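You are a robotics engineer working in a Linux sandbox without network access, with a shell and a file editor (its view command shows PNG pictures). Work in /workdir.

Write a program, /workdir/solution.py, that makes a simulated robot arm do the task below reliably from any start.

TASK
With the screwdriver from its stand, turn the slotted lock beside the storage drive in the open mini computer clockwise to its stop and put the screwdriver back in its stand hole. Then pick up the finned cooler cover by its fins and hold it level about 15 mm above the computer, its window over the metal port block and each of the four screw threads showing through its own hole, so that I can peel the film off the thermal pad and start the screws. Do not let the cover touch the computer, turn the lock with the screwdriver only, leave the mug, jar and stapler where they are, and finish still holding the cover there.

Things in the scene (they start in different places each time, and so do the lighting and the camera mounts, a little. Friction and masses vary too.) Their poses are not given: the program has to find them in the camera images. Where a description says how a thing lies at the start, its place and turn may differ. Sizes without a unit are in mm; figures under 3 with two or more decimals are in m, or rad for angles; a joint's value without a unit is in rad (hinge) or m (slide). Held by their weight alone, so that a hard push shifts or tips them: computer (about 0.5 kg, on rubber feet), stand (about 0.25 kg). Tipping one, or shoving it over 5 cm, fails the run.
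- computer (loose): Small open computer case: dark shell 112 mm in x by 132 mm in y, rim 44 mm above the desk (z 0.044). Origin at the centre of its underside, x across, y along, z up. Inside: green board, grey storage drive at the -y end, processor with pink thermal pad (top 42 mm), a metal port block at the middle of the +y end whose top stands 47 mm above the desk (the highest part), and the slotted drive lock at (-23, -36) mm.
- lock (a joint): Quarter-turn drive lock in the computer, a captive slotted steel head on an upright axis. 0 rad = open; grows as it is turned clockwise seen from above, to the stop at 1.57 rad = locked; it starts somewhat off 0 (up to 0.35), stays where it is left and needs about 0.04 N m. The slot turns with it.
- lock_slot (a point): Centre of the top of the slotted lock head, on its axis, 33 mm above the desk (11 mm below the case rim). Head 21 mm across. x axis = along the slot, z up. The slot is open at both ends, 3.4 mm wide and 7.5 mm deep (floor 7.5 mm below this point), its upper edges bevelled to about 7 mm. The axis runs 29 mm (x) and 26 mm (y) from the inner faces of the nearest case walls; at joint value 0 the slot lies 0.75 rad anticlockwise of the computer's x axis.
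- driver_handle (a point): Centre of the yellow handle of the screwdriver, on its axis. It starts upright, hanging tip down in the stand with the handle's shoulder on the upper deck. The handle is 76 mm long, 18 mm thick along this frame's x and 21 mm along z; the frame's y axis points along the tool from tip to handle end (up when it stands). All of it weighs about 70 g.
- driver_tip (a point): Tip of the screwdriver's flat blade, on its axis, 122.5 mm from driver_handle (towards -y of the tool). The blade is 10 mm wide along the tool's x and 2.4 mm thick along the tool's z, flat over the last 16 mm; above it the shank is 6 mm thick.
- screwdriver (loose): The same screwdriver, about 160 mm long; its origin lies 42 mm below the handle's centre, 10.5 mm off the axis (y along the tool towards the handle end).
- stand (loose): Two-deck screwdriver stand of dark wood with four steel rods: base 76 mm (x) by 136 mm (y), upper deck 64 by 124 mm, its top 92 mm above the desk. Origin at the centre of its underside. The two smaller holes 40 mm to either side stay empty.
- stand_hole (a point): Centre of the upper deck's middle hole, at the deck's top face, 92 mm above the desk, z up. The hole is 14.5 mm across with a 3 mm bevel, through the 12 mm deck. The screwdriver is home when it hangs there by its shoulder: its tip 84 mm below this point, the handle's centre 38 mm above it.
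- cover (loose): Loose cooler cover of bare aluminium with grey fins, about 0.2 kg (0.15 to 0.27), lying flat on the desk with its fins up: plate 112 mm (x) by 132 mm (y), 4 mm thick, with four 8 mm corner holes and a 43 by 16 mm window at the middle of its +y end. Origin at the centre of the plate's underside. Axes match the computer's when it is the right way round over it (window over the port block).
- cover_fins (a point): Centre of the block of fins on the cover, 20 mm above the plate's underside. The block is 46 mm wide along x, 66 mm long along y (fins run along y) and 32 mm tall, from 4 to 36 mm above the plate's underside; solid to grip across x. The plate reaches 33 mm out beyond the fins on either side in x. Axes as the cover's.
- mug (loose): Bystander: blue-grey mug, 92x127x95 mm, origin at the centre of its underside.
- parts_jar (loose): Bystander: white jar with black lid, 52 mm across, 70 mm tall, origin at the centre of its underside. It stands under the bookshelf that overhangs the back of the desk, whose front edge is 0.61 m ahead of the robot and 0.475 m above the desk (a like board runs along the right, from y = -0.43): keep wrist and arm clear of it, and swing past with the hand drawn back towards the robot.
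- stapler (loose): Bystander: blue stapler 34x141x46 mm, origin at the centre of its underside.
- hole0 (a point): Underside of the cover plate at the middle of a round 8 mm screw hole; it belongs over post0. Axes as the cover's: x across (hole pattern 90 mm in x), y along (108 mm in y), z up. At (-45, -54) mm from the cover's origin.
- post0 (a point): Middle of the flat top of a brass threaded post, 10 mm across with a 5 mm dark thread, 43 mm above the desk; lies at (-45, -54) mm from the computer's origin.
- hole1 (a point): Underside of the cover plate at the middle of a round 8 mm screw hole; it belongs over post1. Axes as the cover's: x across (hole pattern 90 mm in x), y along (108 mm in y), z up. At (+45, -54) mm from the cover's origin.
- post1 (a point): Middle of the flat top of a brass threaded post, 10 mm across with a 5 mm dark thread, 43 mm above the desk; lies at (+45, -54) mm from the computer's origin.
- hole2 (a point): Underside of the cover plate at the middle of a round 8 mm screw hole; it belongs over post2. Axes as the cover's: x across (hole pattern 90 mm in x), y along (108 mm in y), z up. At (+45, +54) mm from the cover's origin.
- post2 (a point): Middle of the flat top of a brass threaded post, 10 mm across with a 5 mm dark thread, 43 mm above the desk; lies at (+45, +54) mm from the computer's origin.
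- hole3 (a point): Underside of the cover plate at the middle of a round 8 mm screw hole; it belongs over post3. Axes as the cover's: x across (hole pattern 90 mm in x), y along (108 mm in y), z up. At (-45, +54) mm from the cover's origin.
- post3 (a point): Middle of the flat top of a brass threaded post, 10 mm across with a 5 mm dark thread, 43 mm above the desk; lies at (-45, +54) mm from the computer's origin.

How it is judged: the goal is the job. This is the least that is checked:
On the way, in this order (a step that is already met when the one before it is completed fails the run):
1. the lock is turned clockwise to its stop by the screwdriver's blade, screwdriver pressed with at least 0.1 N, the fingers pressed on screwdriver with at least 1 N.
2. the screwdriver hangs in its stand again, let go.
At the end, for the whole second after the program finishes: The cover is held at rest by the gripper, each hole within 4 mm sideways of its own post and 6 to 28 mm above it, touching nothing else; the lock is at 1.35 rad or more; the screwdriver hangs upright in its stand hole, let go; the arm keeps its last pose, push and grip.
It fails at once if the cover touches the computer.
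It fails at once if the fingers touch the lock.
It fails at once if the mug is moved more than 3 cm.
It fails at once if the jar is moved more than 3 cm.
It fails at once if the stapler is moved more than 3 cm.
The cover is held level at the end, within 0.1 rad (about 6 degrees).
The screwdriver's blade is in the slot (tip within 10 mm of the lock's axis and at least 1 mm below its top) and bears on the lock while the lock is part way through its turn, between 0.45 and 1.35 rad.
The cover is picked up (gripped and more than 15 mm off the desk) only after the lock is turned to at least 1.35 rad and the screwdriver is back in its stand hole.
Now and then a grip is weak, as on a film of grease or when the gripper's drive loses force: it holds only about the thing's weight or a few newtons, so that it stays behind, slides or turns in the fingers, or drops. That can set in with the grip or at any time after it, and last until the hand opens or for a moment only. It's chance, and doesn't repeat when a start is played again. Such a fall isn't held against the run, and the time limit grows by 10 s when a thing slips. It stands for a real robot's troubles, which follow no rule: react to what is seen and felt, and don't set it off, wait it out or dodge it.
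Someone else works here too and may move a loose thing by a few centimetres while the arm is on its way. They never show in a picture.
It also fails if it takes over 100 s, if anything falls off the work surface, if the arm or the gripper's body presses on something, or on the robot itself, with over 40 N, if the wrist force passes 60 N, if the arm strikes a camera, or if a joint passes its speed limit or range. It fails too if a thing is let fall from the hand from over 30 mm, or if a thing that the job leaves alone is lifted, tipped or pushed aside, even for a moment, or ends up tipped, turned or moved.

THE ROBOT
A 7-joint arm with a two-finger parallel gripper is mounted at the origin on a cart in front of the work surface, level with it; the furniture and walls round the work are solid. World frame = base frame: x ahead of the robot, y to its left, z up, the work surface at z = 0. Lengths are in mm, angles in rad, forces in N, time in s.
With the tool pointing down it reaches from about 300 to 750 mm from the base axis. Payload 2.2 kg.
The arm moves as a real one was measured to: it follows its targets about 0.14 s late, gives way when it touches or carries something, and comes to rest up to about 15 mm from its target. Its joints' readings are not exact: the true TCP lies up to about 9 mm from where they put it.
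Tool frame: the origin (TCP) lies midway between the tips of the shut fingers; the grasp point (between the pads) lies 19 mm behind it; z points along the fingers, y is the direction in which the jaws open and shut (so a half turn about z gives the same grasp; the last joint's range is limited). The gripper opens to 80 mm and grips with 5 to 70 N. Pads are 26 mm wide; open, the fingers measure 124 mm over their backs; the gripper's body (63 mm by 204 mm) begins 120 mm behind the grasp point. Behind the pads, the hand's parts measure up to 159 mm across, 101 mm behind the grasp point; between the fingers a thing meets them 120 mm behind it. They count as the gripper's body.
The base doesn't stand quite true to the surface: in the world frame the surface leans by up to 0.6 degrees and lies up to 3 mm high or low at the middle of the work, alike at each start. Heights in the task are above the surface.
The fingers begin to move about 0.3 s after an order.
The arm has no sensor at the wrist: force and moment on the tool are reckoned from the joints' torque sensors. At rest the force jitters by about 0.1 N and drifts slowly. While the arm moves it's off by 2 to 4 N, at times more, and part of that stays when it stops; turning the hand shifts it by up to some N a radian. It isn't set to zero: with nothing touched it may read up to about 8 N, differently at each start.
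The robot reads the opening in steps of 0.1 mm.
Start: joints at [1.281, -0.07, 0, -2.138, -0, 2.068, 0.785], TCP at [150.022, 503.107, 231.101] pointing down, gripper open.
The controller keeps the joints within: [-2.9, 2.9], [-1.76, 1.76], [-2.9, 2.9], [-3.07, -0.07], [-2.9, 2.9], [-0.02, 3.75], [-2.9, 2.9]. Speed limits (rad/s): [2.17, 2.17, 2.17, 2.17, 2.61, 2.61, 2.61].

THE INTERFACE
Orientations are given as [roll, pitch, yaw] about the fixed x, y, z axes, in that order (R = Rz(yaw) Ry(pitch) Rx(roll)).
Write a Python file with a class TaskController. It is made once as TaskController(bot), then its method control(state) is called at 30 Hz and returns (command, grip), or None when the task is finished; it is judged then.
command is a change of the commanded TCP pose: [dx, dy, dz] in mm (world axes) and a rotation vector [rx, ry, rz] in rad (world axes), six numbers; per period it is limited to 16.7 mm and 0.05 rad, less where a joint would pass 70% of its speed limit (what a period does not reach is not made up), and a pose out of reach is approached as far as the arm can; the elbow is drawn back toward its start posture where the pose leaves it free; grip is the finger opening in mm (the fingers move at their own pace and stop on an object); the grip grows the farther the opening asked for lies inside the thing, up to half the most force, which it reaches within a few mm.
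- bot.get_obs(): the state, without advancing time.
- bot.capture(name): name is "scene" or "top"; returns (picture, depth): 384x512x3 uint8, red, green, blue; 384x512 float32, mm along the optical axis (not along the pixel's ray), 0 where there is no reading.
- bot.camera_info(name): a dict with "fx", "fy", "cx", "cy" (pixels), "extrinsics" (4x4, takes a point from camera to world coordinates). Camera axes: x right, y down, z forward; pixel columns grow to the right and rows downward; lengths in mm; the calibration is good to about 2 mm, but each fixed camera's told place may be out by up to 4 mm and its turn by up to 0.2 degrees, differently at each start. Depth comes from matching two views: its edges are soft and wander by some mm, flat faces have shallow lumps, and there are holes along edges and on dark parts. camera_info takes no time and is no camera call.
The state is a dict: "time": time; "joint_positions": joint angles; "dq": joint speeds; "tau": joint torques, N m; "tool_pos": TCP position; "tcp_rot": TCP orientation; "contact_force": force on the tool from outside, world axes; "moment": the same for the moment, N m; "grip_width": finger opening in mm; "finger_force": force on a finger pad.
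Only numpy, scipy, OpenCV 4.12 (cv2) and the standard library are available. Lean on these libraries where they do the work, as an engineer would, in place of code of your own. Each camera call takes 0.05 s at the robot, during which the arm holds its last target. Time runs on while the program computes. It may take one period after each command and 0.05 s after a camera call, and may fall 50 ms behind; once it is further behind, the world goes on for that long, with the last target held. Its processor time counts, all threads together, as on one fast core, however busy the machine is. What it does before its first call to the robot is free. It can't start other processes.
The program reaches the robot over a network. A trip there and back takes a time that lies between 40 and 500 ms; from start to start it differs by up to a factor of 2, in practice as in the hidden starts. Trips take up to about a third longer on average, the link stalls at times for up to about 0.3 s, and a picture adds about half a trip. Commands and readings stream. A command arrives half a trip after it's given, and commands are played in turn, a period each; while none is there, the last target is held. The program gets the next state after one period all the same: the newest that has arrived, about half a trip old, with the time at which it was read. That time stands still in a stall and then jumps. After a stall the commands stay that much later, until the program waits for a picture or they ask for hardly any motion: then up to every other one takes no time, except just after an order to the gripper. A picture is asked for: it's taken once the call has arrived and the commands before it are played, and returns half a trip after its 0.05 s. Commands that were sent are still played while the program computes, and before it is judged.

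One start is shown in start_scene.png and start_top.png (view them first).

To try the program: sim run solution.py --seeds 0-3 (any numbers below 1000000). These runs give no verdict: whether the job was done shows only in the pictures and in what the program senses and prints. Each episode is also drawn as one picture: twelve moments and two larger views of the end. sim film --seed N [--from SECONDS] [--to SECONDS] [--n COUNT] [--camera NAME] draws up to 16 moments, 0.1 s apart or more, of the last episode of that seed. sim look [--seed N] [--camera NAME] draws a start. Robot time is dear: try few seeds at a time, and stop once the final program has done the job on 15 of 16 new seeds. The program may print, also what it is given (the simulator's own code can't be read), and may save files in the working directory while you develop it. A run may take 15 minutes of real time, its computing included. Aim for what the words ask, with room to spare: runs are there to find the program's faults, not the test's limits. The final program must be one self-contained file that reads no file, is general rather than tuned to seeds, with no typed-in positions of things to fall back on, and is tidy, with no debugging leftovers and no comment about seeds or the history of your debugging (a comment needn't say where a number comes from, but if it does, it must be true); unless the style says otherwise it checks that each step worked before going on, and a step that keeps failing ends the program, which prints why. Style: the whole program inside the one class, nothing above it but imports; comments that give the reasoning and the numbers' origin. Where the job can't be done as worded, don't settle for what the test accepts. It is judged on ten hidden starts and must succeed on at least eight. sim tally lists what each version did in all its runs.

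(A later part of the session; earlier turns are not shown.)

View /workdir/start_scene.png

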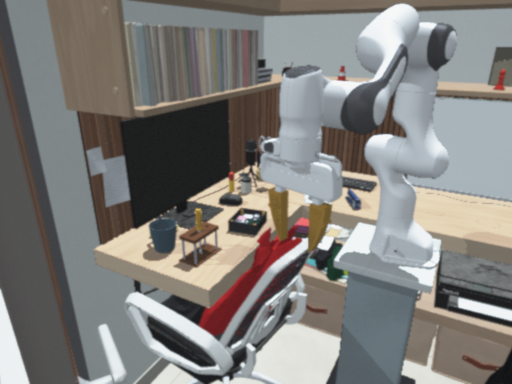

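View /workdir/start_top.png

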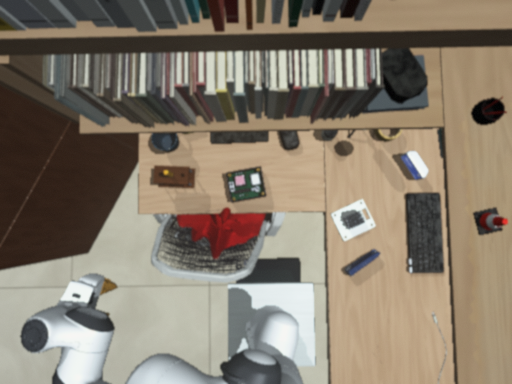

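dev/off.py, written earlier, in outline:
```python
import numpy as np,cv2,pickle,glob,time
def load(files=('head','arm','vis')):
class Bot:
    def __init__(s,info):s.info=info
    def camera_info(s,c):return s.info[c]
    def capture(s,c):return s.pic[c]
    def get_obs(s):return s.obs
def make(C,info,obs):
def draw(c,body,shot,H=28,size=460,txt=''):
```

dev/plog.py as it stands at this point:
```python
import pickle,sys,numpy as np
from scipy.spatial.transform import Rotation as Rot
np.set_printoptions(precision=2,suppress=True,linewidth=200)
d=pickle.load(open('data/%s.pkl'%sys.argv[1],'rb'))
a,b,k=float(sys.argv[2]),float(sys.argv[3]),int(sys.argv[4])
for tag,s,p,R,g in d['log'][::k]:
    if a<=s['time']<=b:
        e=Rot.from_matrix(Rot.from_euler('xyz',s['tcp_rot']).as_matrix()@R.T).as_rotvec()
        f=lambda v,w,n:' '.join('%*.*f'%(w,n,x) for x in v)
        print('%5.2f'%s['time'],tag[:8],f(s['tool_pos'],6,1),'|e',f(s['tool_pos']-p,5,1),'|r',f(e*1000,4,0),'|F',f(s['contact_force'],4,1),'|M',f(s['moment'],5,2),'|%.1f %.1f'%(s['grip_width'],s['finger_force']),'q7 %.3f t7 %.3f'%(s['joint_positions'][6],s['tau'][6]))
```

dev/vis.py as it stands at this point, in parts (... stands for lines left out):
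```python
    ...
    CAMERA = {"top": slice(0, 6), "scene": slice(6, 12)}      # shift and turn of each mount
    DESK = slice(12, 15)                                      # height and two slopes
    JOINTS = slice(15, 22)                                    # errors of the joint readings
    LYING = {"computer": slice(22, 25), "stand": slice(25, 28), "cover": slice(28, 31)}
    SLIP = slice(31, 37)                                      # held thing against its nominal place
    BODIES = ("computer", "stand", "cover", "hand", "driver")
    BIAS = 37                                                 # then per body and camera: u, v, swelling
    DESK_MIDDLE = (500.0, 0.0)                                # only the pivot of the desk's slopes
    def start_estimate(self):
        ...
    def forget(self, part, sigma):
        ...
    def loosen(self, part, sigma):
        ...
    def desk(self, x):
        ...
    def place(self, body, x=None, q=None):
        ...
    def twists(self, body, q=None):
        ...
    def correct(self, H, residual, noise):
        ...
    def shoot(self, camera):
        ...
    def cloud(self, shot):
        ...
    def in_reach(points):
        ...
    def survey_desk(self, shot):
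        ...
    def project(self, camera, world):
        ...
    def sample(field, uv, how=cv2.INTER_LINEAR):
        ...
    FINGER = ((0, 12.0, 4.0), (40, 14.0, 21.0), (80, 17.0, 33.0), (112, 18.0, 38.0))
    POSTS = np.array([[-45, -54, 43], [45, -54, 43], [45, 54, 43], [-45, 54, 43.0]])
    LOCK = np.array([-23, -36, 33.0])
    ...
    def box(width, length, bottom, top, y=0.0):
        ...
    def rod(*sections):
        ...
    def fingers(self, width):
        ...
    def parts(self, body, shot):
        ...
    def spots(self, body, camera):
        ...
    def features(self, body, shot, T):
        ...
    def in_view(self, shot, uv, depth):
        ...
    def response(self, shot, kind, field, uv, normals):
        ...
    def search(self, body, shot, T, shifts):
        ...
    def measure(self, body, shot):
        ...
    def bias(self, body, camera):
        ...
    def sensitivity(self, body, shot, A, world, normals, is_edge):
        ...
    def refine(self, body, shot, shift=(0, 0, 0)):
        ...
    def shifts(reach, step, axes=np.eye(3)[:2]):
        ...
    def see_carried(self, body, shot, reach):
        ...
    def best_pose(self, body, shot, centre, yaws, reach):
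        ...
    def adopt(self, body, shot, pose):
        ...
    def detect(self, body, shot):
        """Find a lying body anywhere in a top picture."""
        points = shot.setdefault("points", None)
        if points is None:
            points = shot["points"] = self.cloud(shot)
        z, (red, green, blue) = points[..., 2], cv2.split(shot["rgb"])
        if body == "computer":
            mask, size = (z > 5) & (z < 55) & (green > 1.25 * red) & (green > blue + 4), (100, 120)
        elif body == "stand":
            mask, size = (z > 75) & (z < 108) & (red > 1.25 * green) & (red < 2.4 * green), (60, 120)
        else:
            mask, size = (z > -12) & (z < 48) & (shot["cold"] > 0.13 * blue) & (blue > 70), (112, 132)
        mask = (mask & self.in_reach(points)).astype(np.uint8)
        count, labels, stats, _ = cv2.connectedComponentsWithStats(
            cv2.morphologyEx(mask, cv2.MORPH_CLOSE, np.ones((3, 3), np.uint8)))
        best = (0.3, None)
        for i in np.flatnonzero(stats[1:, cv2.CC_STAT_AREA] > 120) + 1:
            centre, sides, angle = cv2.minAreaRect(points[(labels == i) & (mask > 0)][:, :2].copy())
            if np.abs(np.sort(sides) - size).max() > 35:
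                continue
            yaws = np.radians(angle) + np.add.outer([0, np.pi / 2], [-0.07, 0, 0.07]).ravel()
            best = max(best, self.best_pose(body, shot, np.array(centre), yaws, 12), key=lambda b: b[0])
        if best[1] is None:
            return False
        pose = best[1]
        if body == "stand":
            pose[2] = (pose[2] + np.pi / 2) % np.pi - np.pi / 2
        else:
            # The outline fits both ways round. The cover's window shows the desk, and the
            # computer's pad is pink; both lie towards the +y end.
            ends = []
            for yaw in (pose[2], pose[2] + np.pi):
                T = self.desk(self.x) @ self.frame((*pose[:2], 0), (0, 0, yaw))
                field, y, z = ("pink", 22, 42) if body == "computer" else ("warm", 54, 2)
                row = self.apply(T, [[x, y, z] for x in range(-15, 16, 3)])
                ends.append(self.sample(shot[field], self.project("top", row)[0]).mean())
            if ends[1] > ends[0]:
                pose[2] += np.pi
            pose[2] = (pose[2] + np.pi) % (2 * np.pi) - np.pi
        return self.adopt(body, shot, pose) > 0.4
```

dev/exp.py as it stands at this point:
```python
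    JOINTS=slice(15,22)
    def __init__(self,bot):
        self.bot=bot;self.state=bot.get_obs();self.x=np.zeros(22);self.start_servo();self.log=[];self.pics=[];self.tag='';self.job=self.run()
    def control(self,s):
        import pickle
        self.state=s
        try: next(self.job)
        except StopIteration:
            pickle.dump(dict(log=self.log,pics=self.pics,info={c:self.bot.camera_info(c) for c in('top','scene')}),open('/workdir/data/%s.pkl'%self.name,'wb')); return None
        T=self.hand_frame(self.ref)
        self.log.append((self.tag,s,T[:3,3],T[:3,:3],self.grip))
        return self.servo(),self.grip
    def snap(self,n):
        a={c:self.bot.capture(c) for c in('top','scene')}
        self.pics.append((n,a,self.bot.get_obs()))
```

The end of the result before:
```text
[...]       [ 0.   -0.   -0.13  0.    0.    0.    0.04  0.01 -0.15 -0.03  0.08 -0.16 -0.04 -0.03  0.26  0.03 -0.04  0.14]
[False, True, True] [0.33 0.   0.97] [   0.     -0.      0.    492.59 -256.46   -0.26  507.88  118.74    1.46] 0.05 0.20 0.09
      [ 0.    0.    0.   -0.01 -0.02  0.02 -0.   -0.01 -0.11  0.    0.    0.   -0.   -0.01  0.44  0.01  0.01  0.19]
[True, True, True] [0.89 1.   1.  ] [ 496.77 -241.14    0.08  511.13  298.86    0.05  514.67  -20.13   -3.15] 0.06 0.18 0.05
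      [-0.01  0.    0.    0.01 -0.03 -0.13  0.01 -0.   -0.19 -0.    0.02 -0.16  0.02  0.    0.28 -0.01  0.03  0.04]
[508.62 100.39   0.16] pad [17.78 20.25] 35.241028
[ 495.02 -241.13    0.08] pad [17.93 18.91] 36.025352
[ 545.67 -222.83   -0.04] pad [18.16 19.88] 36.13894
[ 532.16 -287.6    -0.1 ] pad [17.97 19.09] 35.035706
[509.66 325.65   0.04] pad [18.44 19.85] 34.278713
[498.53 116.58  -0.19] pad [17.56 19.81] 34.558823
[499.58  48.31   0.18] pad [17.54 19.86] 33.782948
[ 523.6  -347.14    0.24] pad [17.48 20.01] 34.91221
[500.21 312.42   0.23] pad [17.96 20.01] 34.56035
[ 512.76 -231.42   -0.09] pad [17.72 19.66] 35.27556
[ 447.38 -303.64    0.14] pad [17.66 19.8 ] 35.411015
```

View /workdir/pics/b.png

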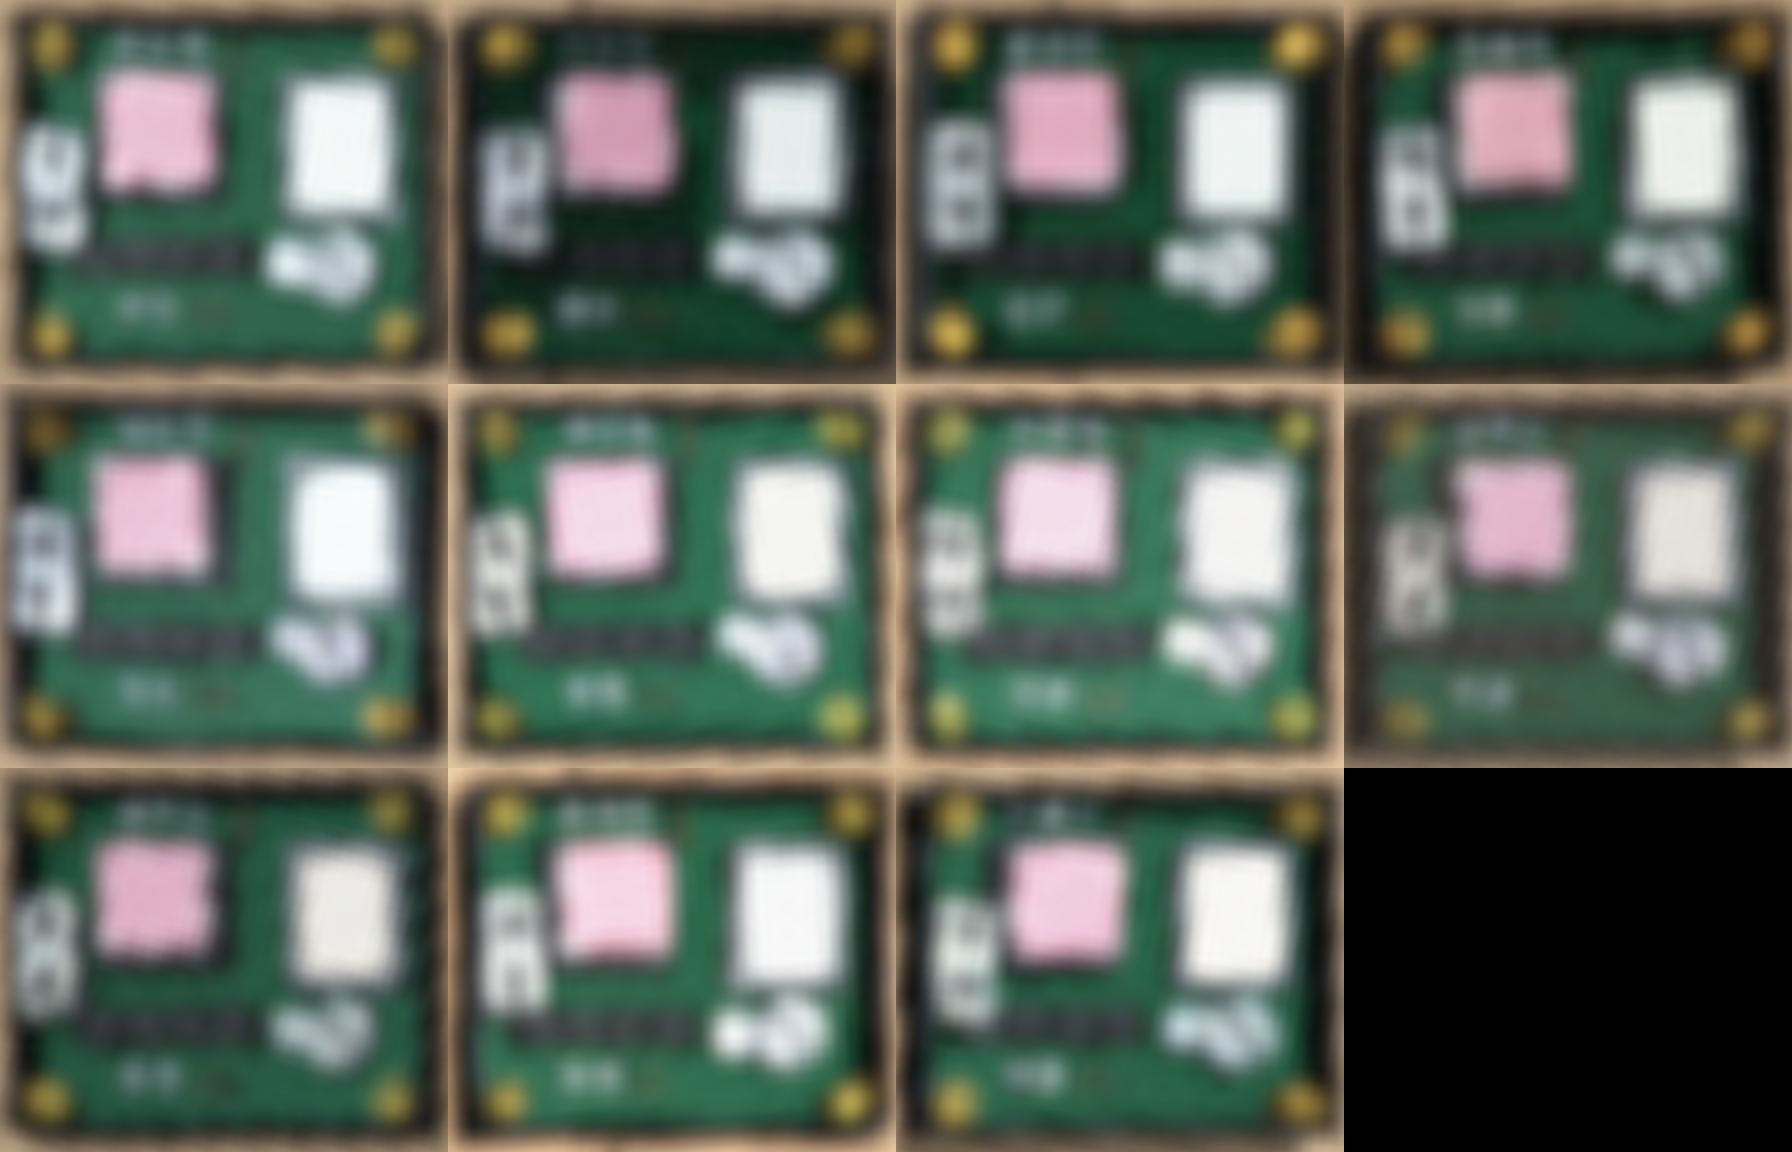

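```bash
cd /workdir; sed -i 's/cv2.MORPH_CLOSE, np.ones((3, 3)/cv2.MORPH_CLOSE, np.ones((5, 5)/' dev/vis.py
cat > dev/t2.py <<'E'
from off import *
C=load()
D=[pickle.load(open('data/%s.pkl'%n,'rb')) for n in('e1','e5')]
pics=D[0]['pics']+D[1]['pics'][1:]
c=make(C,D[0]['info'],pics[0][2]);c.bot.pic=pics[0][1]
top=c.shoot('top');sc=c.shoot('scene')
for b in c.LYING: c.detect(b,top);c.see_carried(b,sc,14)
x0,P0=c.x.copy(),c.P.copy();shots=[]
for n,a,s in pics:
    c.bot.pic=a;c.bot.obs=s
    shots+=[dict(c.shoot(k),n=n) for k in('scene','top')]
for it in range(6):
    if it==0:
        for s in shots:
            if s['camera']=='scene': c.see_carried('hand',s,18)
    Hs=[];R=[];W=[];lv=np.array([f[0] for f in c.FINGER],float);rep=[]
    for s in shots:
        rows,w=c.measure('hand',s)
        if not rows or len(rows[0])<8: continue
        world,nrm,off,sig,e=rows;A=c.twists('hand',s['q'])-c.twists(s['camera']);H=c.sensitivity('hand',s,A,world,nrm,e)
        T=c.place('hand',q=s['q']);b=c.apply(np.linalg.inv(T),world);uv=c.project(s['camera'],world)[0]
        g=np.stack([((c.project(s['camera'],world+.1*T[:3,k])[0]-uv)*nrm).sum(1)*10 for k in range(3)],1)
        wk=np.stack([np.interp(-b[:,2],lv,np.eye(len(lv))[k]) for k in range(len(lv))],1)
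        half=wk@[f[1] for f in c.FINGER];th=wk@[f[2] for f in c.FINGER]
        Hs.append(np.c_[H,wk*(g[:,0]*b[:,0]/half)[:,None],wk*(g[:,1]*np.sign(b[:,1])*(abs(b[:,1])-s['width']/2)/th)[:,None],-wk[:,0]*g[:,2]])
        R.append(off+H@(c.x-x0));W.append(1/(.35**2*(1+(off/.6)**2)**2))
        X=np.c_[nrm,e];m=abs(off)<.8;sh=np.linalg.solve(X[m].T@X[m]+.5*np.eye(3),X[m].T@off[m]);rep.append('%s %s %d/%d %s rms %.2f'%(s['n'],s['camera'],m.sum(),w,sh,off[m].std()))
    H=np.vstack(Hs);R=np.concatenate(R);W=np.concatenate(W);n=len(x0);k=len(lv)
    I=H.T@(W[:,None]*H);I[:n,:n]+=np.linalg.inv(P0);I[n:,n:]+=np.eye(2*k+1)/4
    dx=np.linalg.solve(I,H.T@(W*R));c.x=x0+dx[:n];d=dx[n:]
    c.FINGER=tuple((f[0]+(d[-1] if i==0 else 0),f[1]+d[i],f[2]+d[k+i]) for i,f in enumerate(c.FINGER))
    print(np.array(c.FINGER).ravel())
print('\n'.join(rep));print(c.x[15:22]*1000,c.x[:12]*([1]*3+[1000]*3+[1]*3+[1000]*3),c.x[55:61])
sheet([draw(c,'hand',s,H=32,size=320,txt=s['n']) for s in shots],6)
E
OMP_NUM_THREADS=1 python3 dev/t2.py
```

View /workdir/pics/a.png

```text
[  0.75  11.98   3.29  40.    13.13  21.41  80.    14.67  34.56 112.    15.05  38.61]
[  0.91  11.99   3.19  40.    12.83  21.46  80.    13.63  35.38 112.    13.87  38.65]
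[  0.87  11.99   3.19  40.    12.78  21.37  80.    13.16  35.86 112.    13.29  38.61]
[  0.84  12.     3.19  40.    12.75  21.33  80.    12.94  36.13 112.    13.    38.59]
[  0.78  11.98   3.19  40.    12.74  21.31  80.    12.77  36.36 112.    12.88  38.44]
[  0.78  11.97   3.2   40.    12.71  21.26  80.    12.64  36.54 112.    12.77  38.4 ]
start scene 73/82 [ 0.03 -0.13 -0.11] rms 0.26
start top 12/15 [-0.37 -0.41  0.08] rms 0.42
hover scene 56/62 [ 0.03 -0.1   0.22] rms 0.25
hover top 8/9 [ 0.04  0.17 -0.05] rms 0.18
yaw0 scene 63/63 [-0.06 -0.17  0.07] rms 0.26
yaw90 scene 56/63 [0.04 0.03 0.18] rms 0.29
yaw90 top 9/9 [-0.02 -0.02  0.02] rms 0.19
t- scene 50/60 [-0.   -0.04  0.16] rms 0.25
t- top 36/40 [ 0.16  0.06 -0.08] rms 0.27
shut scene 25/26 [-0.07 -0.09  0.19] rms 0.19
shut top 14/20 [-0.37  0.03  0.27] rms 0.44
c0 scene 23/23 [-0.14 -0.27 -0.1 ] rms 0.29
c+ scene 24/24 [-0.22 -0.16 -0.11] rms 0.29
c- scene 19/20 [-0.09 -0.27 -0.02] rms 0.17
r0 scene 17/18 [-0.02 -0.04  0.13] rms 0.21
p0 scene 36/39 [ 0.04  0.11 -0.2 ] rms 0.24
p0 top 25/30 [-0.01 -0.13 -0.08] rms 0.34
p1 scene 56/60 [ 0.05  0.13 -0.01] rms 0.23
p2 scene 29/35 [ 0.05  0.11 -0.19] rms 0.26
p3 scene 47/48 [ 0.02  0.   -0.09] rms 0.24
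p3 top 27/33 [-0.03 -0.03  0.1 ] rms 0.24
p4 scene 27/27 [ 0.02 -0.11 -0.04] rms 0.22
p4 top 19/21 [-0.17  0.08 -0.02] rms 0.24
p5 scene 44/47 [ 0.03  0.29 -0.01] rms 0.32
p6 scene 41/43 [ 0.23 -0.06 -0.07] rms 0.28
p7 scene 44/44 [ 0.03 -0.01 -0.05] rms 0.25
p8 scene 35/36 [-0.07  0.11 -0.14] rms 0.19
p8 top 12/15 [-0.26 -0.05  0.11] rms 0.19
[ 3.21 -1.16  1.54 -3.13  8.35 -4.67 -3.79] [-0.62 -0.4  -3.81 -0.28  1.47  2.28  3.08  0.86 -0.02 -1.15 -4.04  0.25] [-0.08 -0.04 -0.23  0.09 -0.06 -0.01]
```

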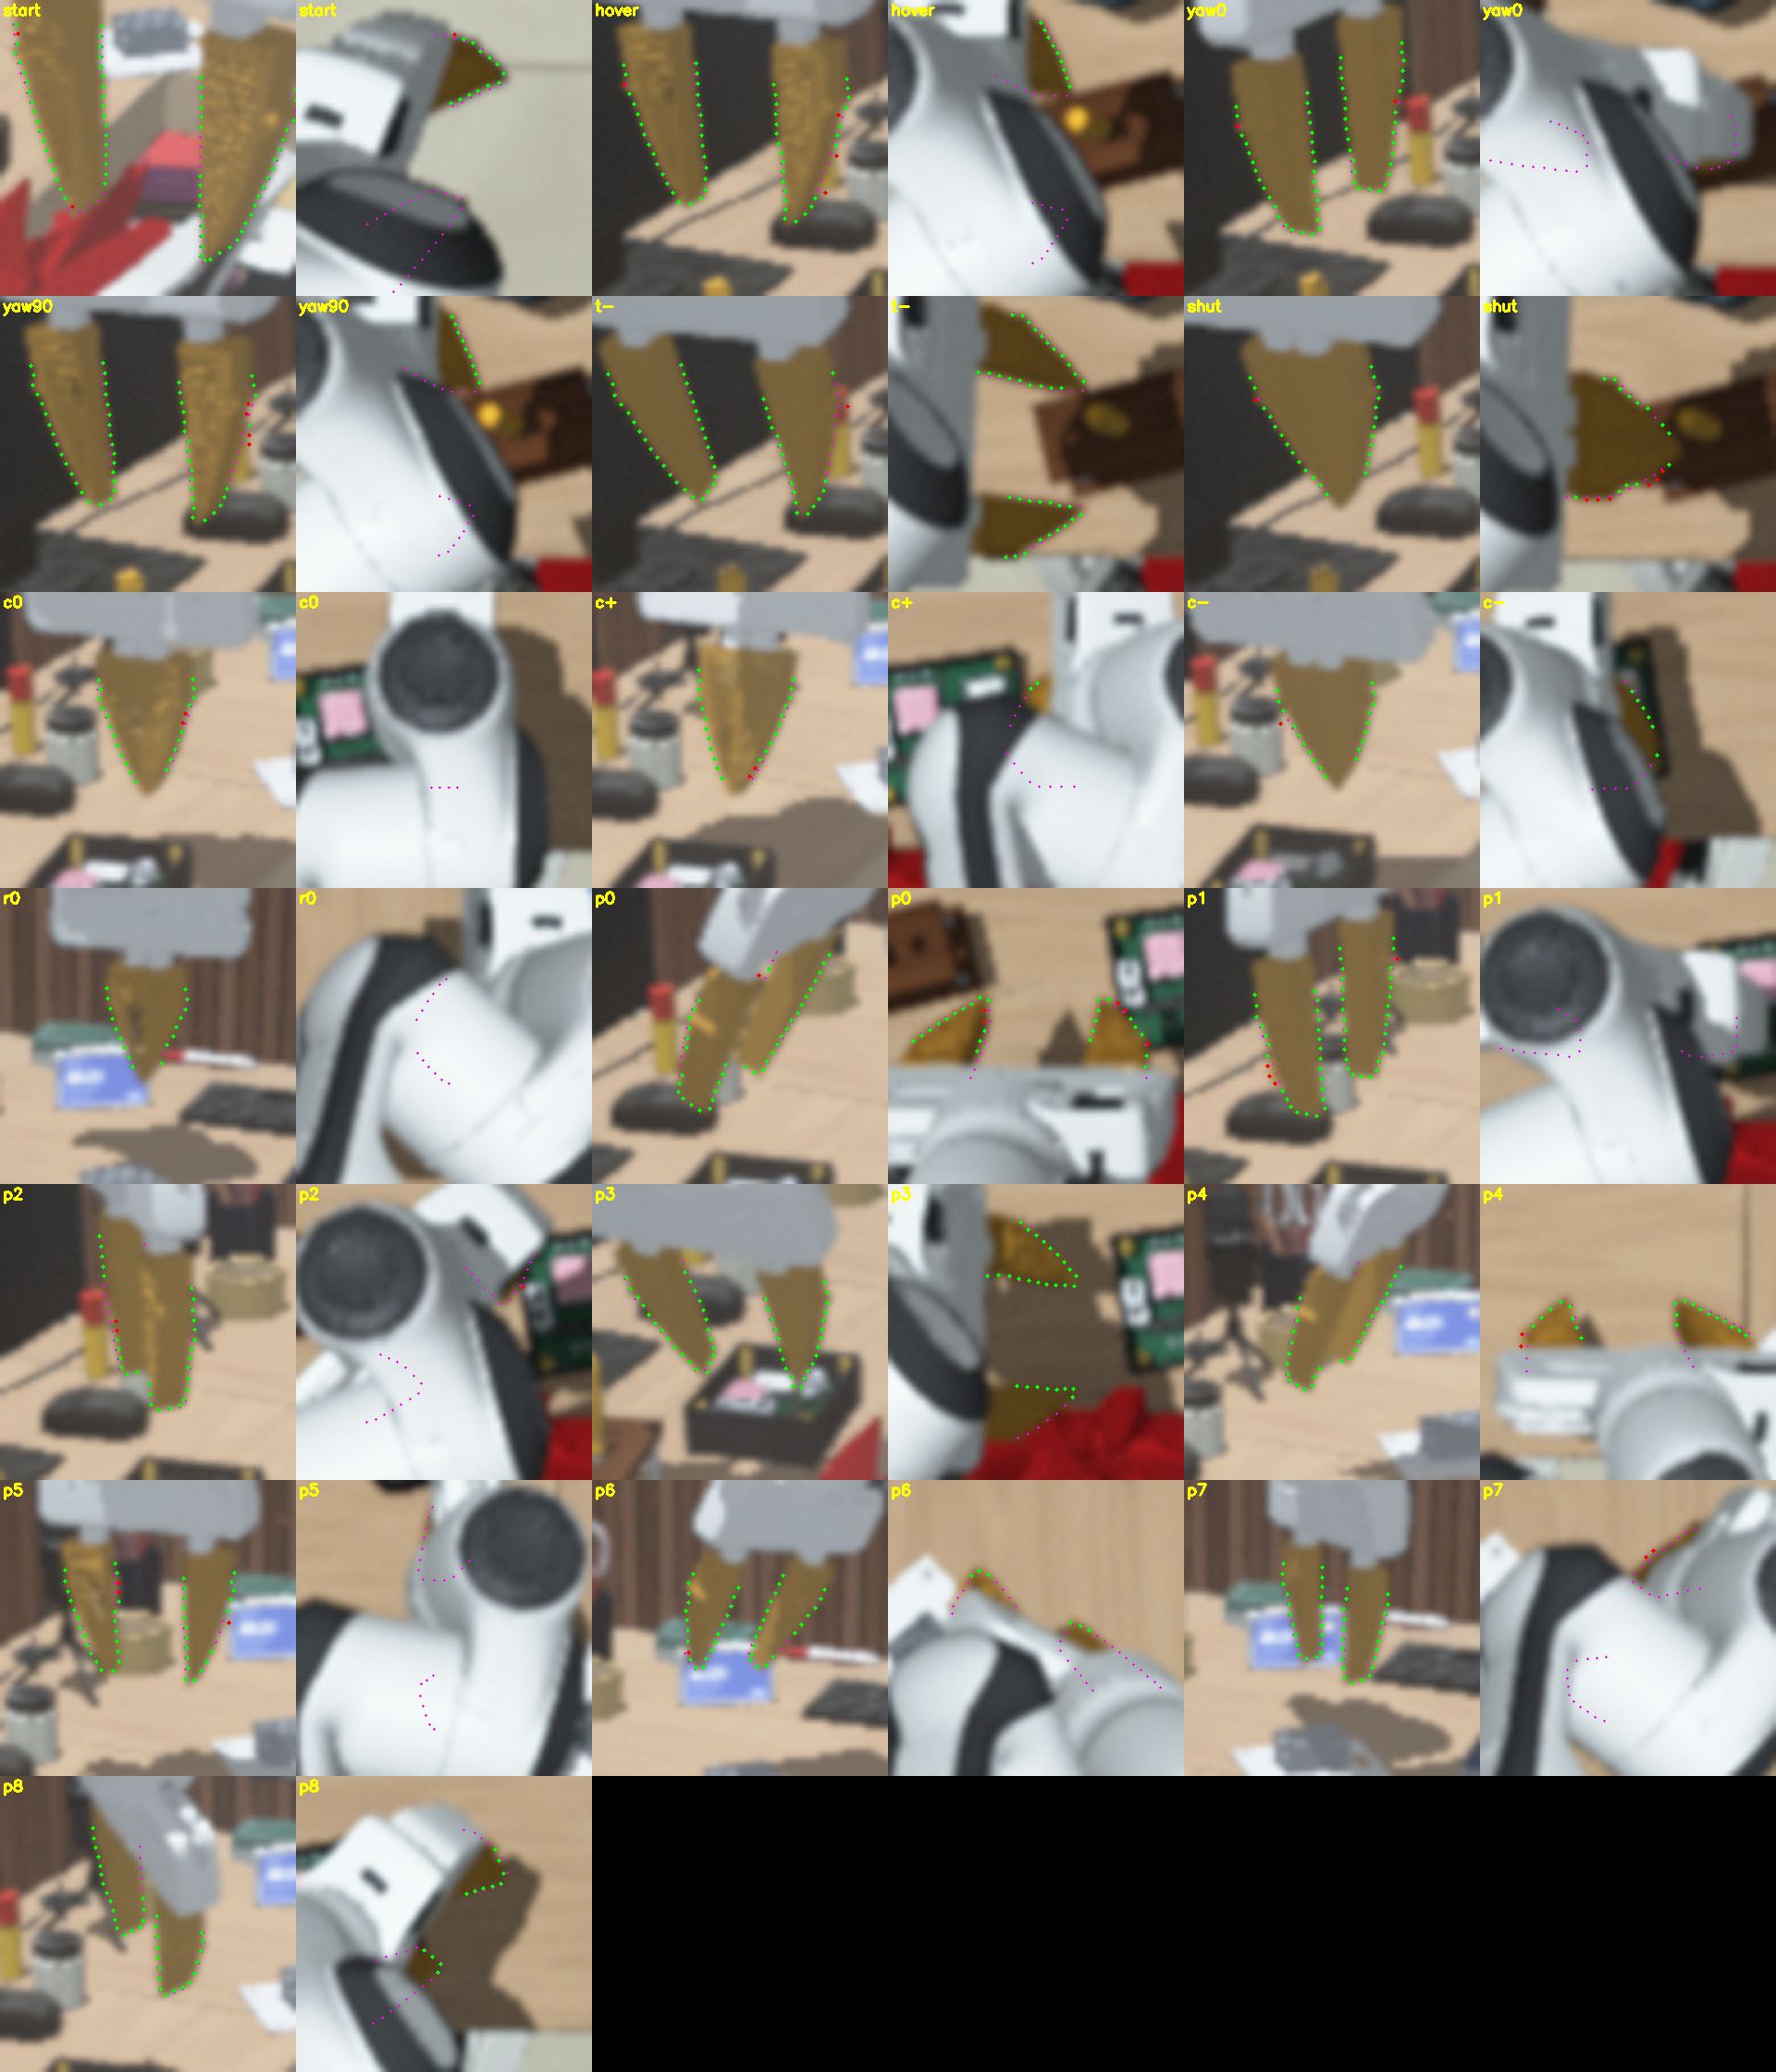

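```bash
cd /workdir; sed -i 's/FINGER = .*/FINGER = ((0.5, 12.0, 3.2), (40, 12.8, 21.3), (80, 12.8, 36.5), (112, 12.8, 38.4))/' dev/vis.py
cat > dev/task.py <<'E'
    # ------------------------------------------------------------------ job
    def __init__(self, bot):
        self.bot = bot
        self.state = bot.get_obs()
        self.tint = {}
        self.driver_home = True
        self.start_estimate()
        self.start_servo()
        self.job = self.run()

    def control(self, state):
        self.state = state
        try:
            next(self.job)
        except StopIteration:
            return None
        return self.servo(), self.grip

    def note(self,*a): pass

    def point(self, body, local):
        return self.apply(self.place(body), local)

    def tie(self, a, local_a, b, local_b, directions, sigma):
        """Tell the filter that two body points coincide along the given world directions."""
        p = self.point(a, local_a)
        directions = np.asarray(directions, float)
        H = np.c_[directions, np.cross(p, directions)] @ (self.twists(a) - self.twists(b))
        self.correct(H, directions @ (self.point(b, local_b) - p), np.diag(np.square(sigma)))

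    def run(self):
        top, scene = self.shoot("top"), self.shoot("scene")
        self.note([self.detect(b, top) for b in self.LYING],self.x[22:31])
        self.note([self.see_carried(b, scene,14) for b in self.LYING], self.see_carried("hand",scene,18), self.see_carried("hand",top,18))
        y=np.clip(self.x[26],150,300)
        yield from self.move([480,y,215,y/1400-.55,0,np.pi/2])
        yield from self.wait(.5)
        top, scene = self.shoot("top"), self.shoot("scene")
        self.note([self.see_carried(b, scene,10) for b in self.LYING], self.see_carried("hand",scene,12), self.see_carried("hand",top,12))
        for dyaw in (-.5,0.5,-.25,.25,0):
          yaw=np.pi/2+self.x[27]+dyaw
          if dyaw==-.5:
            self.grip=50
            yield from self.move([*self.point("stand",(0,0,190)),0,0,yaw])
            yield from self.settle(2)
            scene=self.shoot("scene")
            self.note(self.see_carried("stand",scene,8),self.see_carried("hand",scene,8))
          yield from self.move([*self.point("stand",(0,0,106)),0,0,yaw],150)
          yield from self.settle(1.2)
          self.grip=0
          yield from self.wait(1.3)
          self.note(dyaw,self.state['grip_width'],self.state['finger_force'],self.gap(self.hand(),self.hand_frame(self.ref)))
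          self.shoot('scene')
          if dyaw: 
            self.grip=40
            yield from self.wait(.7)
        self.driver_home=False
        self.in_hand=np.array([[1,0,0,0],[0,-1,0,0],[0,0,-1,98],[0,0,0,1.]]);self.held='driver'
        self.push=np.array([0,0,.7])
        yield from self.move(self.ref+[0,0,100,0,0,0],150)
        yield from self.wait(.5)
        self.shoot('scene')
        yaw=self.x[24]+.75-.18
        yield from self.move([*self.point("computer",self.LOCK+(0,0,98+75)),0,0,yaw])
        yield from self.wait(.5)
        scene=self.shoot("scene")
        self.note(self.see_carried("computer",scene,8),self.see_carried("hand",scene,8))
        yield from self.move([*self.point("computer",self.LOCK+(0,0,98+8)),0,0,yaw],150)
        yield from self.settle(.8,(0,0,98))
        self.shoot('scene')
        tip=lambda:self.apply(np.linalg.inv(self.place('computer')),self.point('driver',(0,0,0)))-self.LOCK
        self.note('tip',tip())
        yield from self.move(self.ref+[0,0,-8,0,0,0],30)
        self.mode='hold'
        self.push=np.array([0,0,-2.])
        yield from self.move(self.ref+[0,0,-7,0,0,0],30)
        yield from self.wait(.6)
        self.note('tip',tip());self.shoot('scene')
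        for i in range(48*3):
            self.ref[5]-=.011
            yield
            if i%4==0:self.note('turn %.2f'%(self.x[24]+.75-self.state['tcp_rot'][2]),tip(),self.state['moment'],self.state['contact_force'],'%.2f'%self.state['tau'][6],self.state['grip_width'])
        yield from self.wait(.4)
        self.shoot('scene')
        yield from self.move(self.ref+[0,0,0,0,0,.1],30)
        self.mode='free';self.push=np.array([0,0,.7])
        yield from self.move(self.ref+[0,0,100,0,0,0],100)
        yield from self.move([450,330,220,0,0,self.ref[5]])
        yield from self.wait(.4)
        top=self.shoot('top');self.shoot('scene');self.note(self.x[22:25]);self.detect('computer',top);self.note(self.x[22:25])
E
cat > dev/dbg.py <<'E'


import pickle as _pk, time as _tm
np.set_printoptions(precision=2,suppress=True,linewidth=200)
_T=TaskController
class TaskController(_T):
    def __init__(self,bot):
        self._log=[];self._shots=[];self._tag='';self._notes=[]
        super().__init__(bot)
    def note(self,*a):
        a=[np.array(x) if isinstance(x,(list,tuple)) else (round(float(x),3) if isinstance(x,(float,np.floating)) else x) for x in a]
        print('%5.1f'%self.state['time'],*a)
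    def _snap(self):
        return dict(x=self.x.copy(),P=self.P.copy(),held=self.held,in_hand=self.in_hand.copy(),driver_home=self.driver_home,tint=dict(self.tint),state=self.state)
    def _close(self):
        if self._shots and 'after' not in self._shots[-1]:
            for s in self._shots:
                s.setdefault('after',self._snap())
    def shoot(self,cam):
        s=super().shoot(cam)
        self._shots.append(dict(cam=cam,rgb=s['rgb'].astype('u1'),depth=s['depth'],before=self._snap()))
        return s
    def control(self,state):
        try: r=super().control(state)
        except Exception:
            import traceback;traceback.print_exc(file=__import__('sys').stdout);r=None
        self._close()
        T=self.hand_frame(self.ref)
        self._log.append((self.mode,dict(state,hand=self.hand()),T[:3,3],T[:3,:3],self.grip))
        if r is None:
            e=self.lens['top']['extrinsics'];name='r%d'%(int(abs(e[0,3]*e[1,3]*e[2,3]))%100000)
            print('LOG',name)
            _pk.dump(dict(log=self._log,shots=self._shots,info=self.lens),open('/workdir/data/%s.pkl'%name,'wb'))
        return r
E
cat > dev/run.sh <<'E'
cd /workdir; cat dev/head.py dev/arm.py dev/vis.py dev/task.py dev/dbg.py > dev/cur.py; sim run dev/cur.py --seeds $1
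E
cat > dev/show.py <<'E'
import sys
from off import *
C=load(('head','arm','vis','task'))
def restore(d,s,which='after'):
    c=make(C,d['info'],s['before']['state']);c.__dict__.update({k:(v.copy() if hasattr(v,'copy') else v) for k,v in s[which].items() if k!='state'});c.bot.pic={s['cam']:(s['rgb'],s['depth'])}
    return c,c.shoot(s['cam'])
if __name__=='__main__':
    d=pickle.load(open('data/%s.pkl'%sys.argv[1],'rb'));ims=[]
    t0,t1=float(sys.argv[2]),float(sys.argv[3])
    for s in d['shots']:
        t=s['before']['state']['time']
        if not t0<=t<=t1: continue
        c,shot=restore(d,s)
        for b in sys.argv[4].split(','):
            if b=='raw':
                u,v=np.round(c.project(s['cam'],c.point('hand',(0,0,40)))[0])
                im=cv2.resize(cv2.getRectSubPix(s['rgb'][...,::-1].copy(),(71,71),(u,v)),(380,380),interpolation=cv2.INTER_CUBIC);cv2.putText(im,'%.1f'%t,(3,16),0,.55,(0,255,255),2);ims.append(im)
            elif b!='driver' or c.held=='driver': ims.append(draw(c,b,shot,size=380,txt='%.1f %s'%(t,b)))
    sheet(ims,5)
E
sed -i "s/e=Rot.from_matrix(Rot.from_euler('xyz',s\['tcp_rot'\]).as_matrix()@R.T).as_rotvec()/H=s['hand'];s['tool_pos']=H[:3,3];e=Rot.from_matrix(H[:3,:3]@R.T).as_rotvec()/" dev/plog.py
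bash dev/run.sh 0
```

```text
seed 0: ran (48.04 s, 0.23 s of it while the program computed)
  peaks (forces smoothed over 0.04 s; joint_speed as a share of its limit): {'wrist_N': 9.94, 'joint_speed': 0.44}
  printed:
      0.4 [ True  True  True] [ 509.03   98.63    0.16  515.86  348.33    0.26  447.25 -253.16    2.26]
      0.4 [1. 1. 1.] 0.89 0.647
      2.9 [1.   0.98 1.  ] 0.949 0.718
      4.5 1.0 1.0
      7.8 -0.5 21.715 34.998 [ 0.05 -0.23  0.41 -0.    0.   -0.  ]
     13.6 0.5 21.816 34.999 [ 0.38  0.09  0.66 -0.   -0.    0.  ]
     18.8 -0.25 16.968 34.999 [-0.48  0.8  -0.04  0.    0.   -0.  ]
     23.2 0.25 16.16 35.0 [-1.14  1.68  0.02  0.    0.    0.  ]
     28.4 0 16.968 34.999 [ 0.48 -0.71  0.01 -0.   -0.    0.  ]
     32.9 1.0 1.0
     35.9 tip [0.38 0.65 8.56]
     37.2 tip [-2.04  0.96 -1.09]
     37.5 turn 0.18 [-2.04  0.95 -1.09] [-0.1  -0.26 -0.22] [ 3.65 -0.14  7.4 ] -0.59 16.867
     37.6 turn 0.18 [-2.03  0.97 -1.08] [-0.23 -0.31 -0.22] [ 3.82 -0.45  7.24] -0.34 16.867
     37.8 turn 0.19 [-2.03  0.95 -1.08] [-0.19 -0.17 -0.19] [ 3.54 -1.17  8.74] 0.26 16.867
     37.9 turn 0.22 [-2.04  0.88 -1.09] [-0.18 -0.14 -0.21] [ 3.32 -0.96  7.85] 0.17 16.867
     38.0 turn 0.25 [-2.04  0.88 -1.09] [-0.25 -0.14 -0.2 ] [ 3.33 -0.81  7.58] 0.23 16.867
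     38.1 turn 0.30 [-2.07  0.83 -1.1 ] [-0.79 -0.41 -0.24] [ 5.   -3.77  6.94] 0.12 16.867
     38.3 turn 0.34 [-2.07  0.79 -1.1 ] [-0.52 -0.85 -0.37] [ 7.17 -2.14  6.42] 0.03 16.867
     38.4 turn 0.38 [-2.04  0.77 -1.1 ] [-0.55 -0.67 -0.31] [ 6.03 -2.83  7.47] 0.06 16.867
     38.6 turn 0.43 [-1.95  0.75 -1.07] [-0.52 -0.65 -0.3 ] [ 5.76 -2.29  6.1 ] 0.11 16.867
     38.7 turn 0.47 [-1.91  0.74 -1.07] [-0.44 -0.64 -0.3 ] [ 5.61 -1.96  6.16] 0.10 16.867
     38.8 turn 0.51 [-1.87  0.72 -1.07] [-0.8  -0.76 -0.32] [ 6.28 -3.76  5.33] 0.02 16.867
     38.9 turn 0.56 [-1.82  0.7  -1.07] [-0.4  -0.95 -0.4 ] [ 7.49 -1.59  5.33] -0.01 16.867
     39.1 turn 0.59 [-1.8   0.68 -1.08] [-0.34 -0.5  -0.28] [ 4.9  -1.77  7.09] 0.13 16.867
     39.2 turn 0.63 [-1.77  0.67 -1.08] [-0.72 -0.58 -0.3 ] [ 5.18 -3.45  5.34] 0.09 16.867
     39.3 turn 0.67 [-1.74  0.67 -1.08] [-0.55 -0.66 -0.33] [ 5.8  -2.64  5.84] 0.05 16.867
     39.5 turn 0.72 [-1.7   0.66 -1.08] [-0.81 -0.73 -0.36] [ 6.14 -4.34  6.19] 0.04 16.867
     39.6 turn 0.75 [-1.68  0.67 -1.09] [-0.6  -0.79 -0.38] [ 6.54 -3.45  7.74] 0.01 16.867
     39.8 turn 0.80 [-1.66  0.66 -1.09] [-0.92 -0.83 -0.42] [ 6.74 -5.54  7.88] -0.06 16.867
     39.9 turn 0.84 [-1.64  0.67 -1.09] [-0.77 -0.88 -0.44] [ 7.13 -4.14  5.93] -0.02 16.867
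     40.0 turn 0.89 [-1.62  0.67 -1.09] [-1.12 -1.04 -0.5 ] [ 8.03 -6.14  5.46] -0.08 16.867
     40.1 turn 0.93 [-1.6   0.68 -1.1 ] [-1.2  -0.8  -0.45] [ 6.53 -6.81  6.07] -0.05 16.867
     40.3 turn 0.98 [-1.57  0.7  -1.09] [-1.26 -0.83 -0.47] [ 6.61 -7.42  7.23] -0.09 16.867
     40.4 turn 1.02 [-1.55  0.71 -1.1 ] [-1.07 -0.64 -0.4 ] [ 5.68 -6.25  6.53] -0.01 16.867
     40.5 turn 1.06 [-1.54  0.73 -1.11] [-1.19 -0.85 -0.48] [ 6.79 -7.06  6.9 ] -0.07 16.867
     40.7 turn 1.11 [-1.52  0.76 -1.11] [-1.16 -0.83 -0.48] [ 6.67 -7.11  7.29] -0.16 16.867
     40.8 turn 1.15 [-1.5   0.78 -1.12] [-1.28 -0.74 -0.48] [ 6.34 -7.41  5.57] -0.09 16.867
     41.0 turn 1.20 [-1.48  0.8  -1.12] [-1.41 -0.61 -0.48] [ 5.34 -8.62  7.  ] -0.11 16.867
     41.1 turn 1.24 [-1.46  0.83 -1.13] [-1.39 -0.85 -0.53] [ 6.8  -8.27  6.1 ] -0.15 16.867
     41.2 turn 1.28 [-1.43  0.86 -1.14] [-1.73 -1.06 -0.63] [ 8.16 -9.91  4.79] -0.24 16.867
     41.3 turn 1.33 [-1.41  0.88 -1.15] [-1.64 -1.08 -0.62] [ 8.31 -9.49  4.77] -0.24 16.867
     41.5 turn 1.36 [-1.4   0.91 -1.18] [-1.66 -0.94 -0.6 ] [ 7.32 -9.93  5.74] -0.24 16.867
     41.6 turn 1.42 [-1.35  0.94 -1.2 ] [-1.68 -0.78 -0.58] [  6.48 -10.01   5.18] -0.18 16.867
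     41.7 turn 1.46 [-1.33  0.96 -1.23] [-1.78 -0.8  -0.61] [  6.32 -10.8    5.91] -0.22 16.867
     41.9 turn 1.51 [-1.27  0.97 -1.27] [-1.82 -0.89 -0.64] [  6.93 -10.91   5.42] -0.28 16.867
     42.0 turn 1.55 [-1.22  0.97 -1.32] [-1.95 -0.71 -0.63] [  6.16 -11.45   4.08] -0.27 16.867
     42.1 turn 1.59 [-1.15  0.97 -1.38] [-2.05 -0.77 -0.68] [  6.32 -12.25   4.64] -0.29 16.867
     46.6 [505.2   99.2    0.16]
     46.6 [505.23  99.28   0.16]
    LOG r31063
seed 0 drawn, picture: /workdir/pics/film_19_0.png
1 run
```

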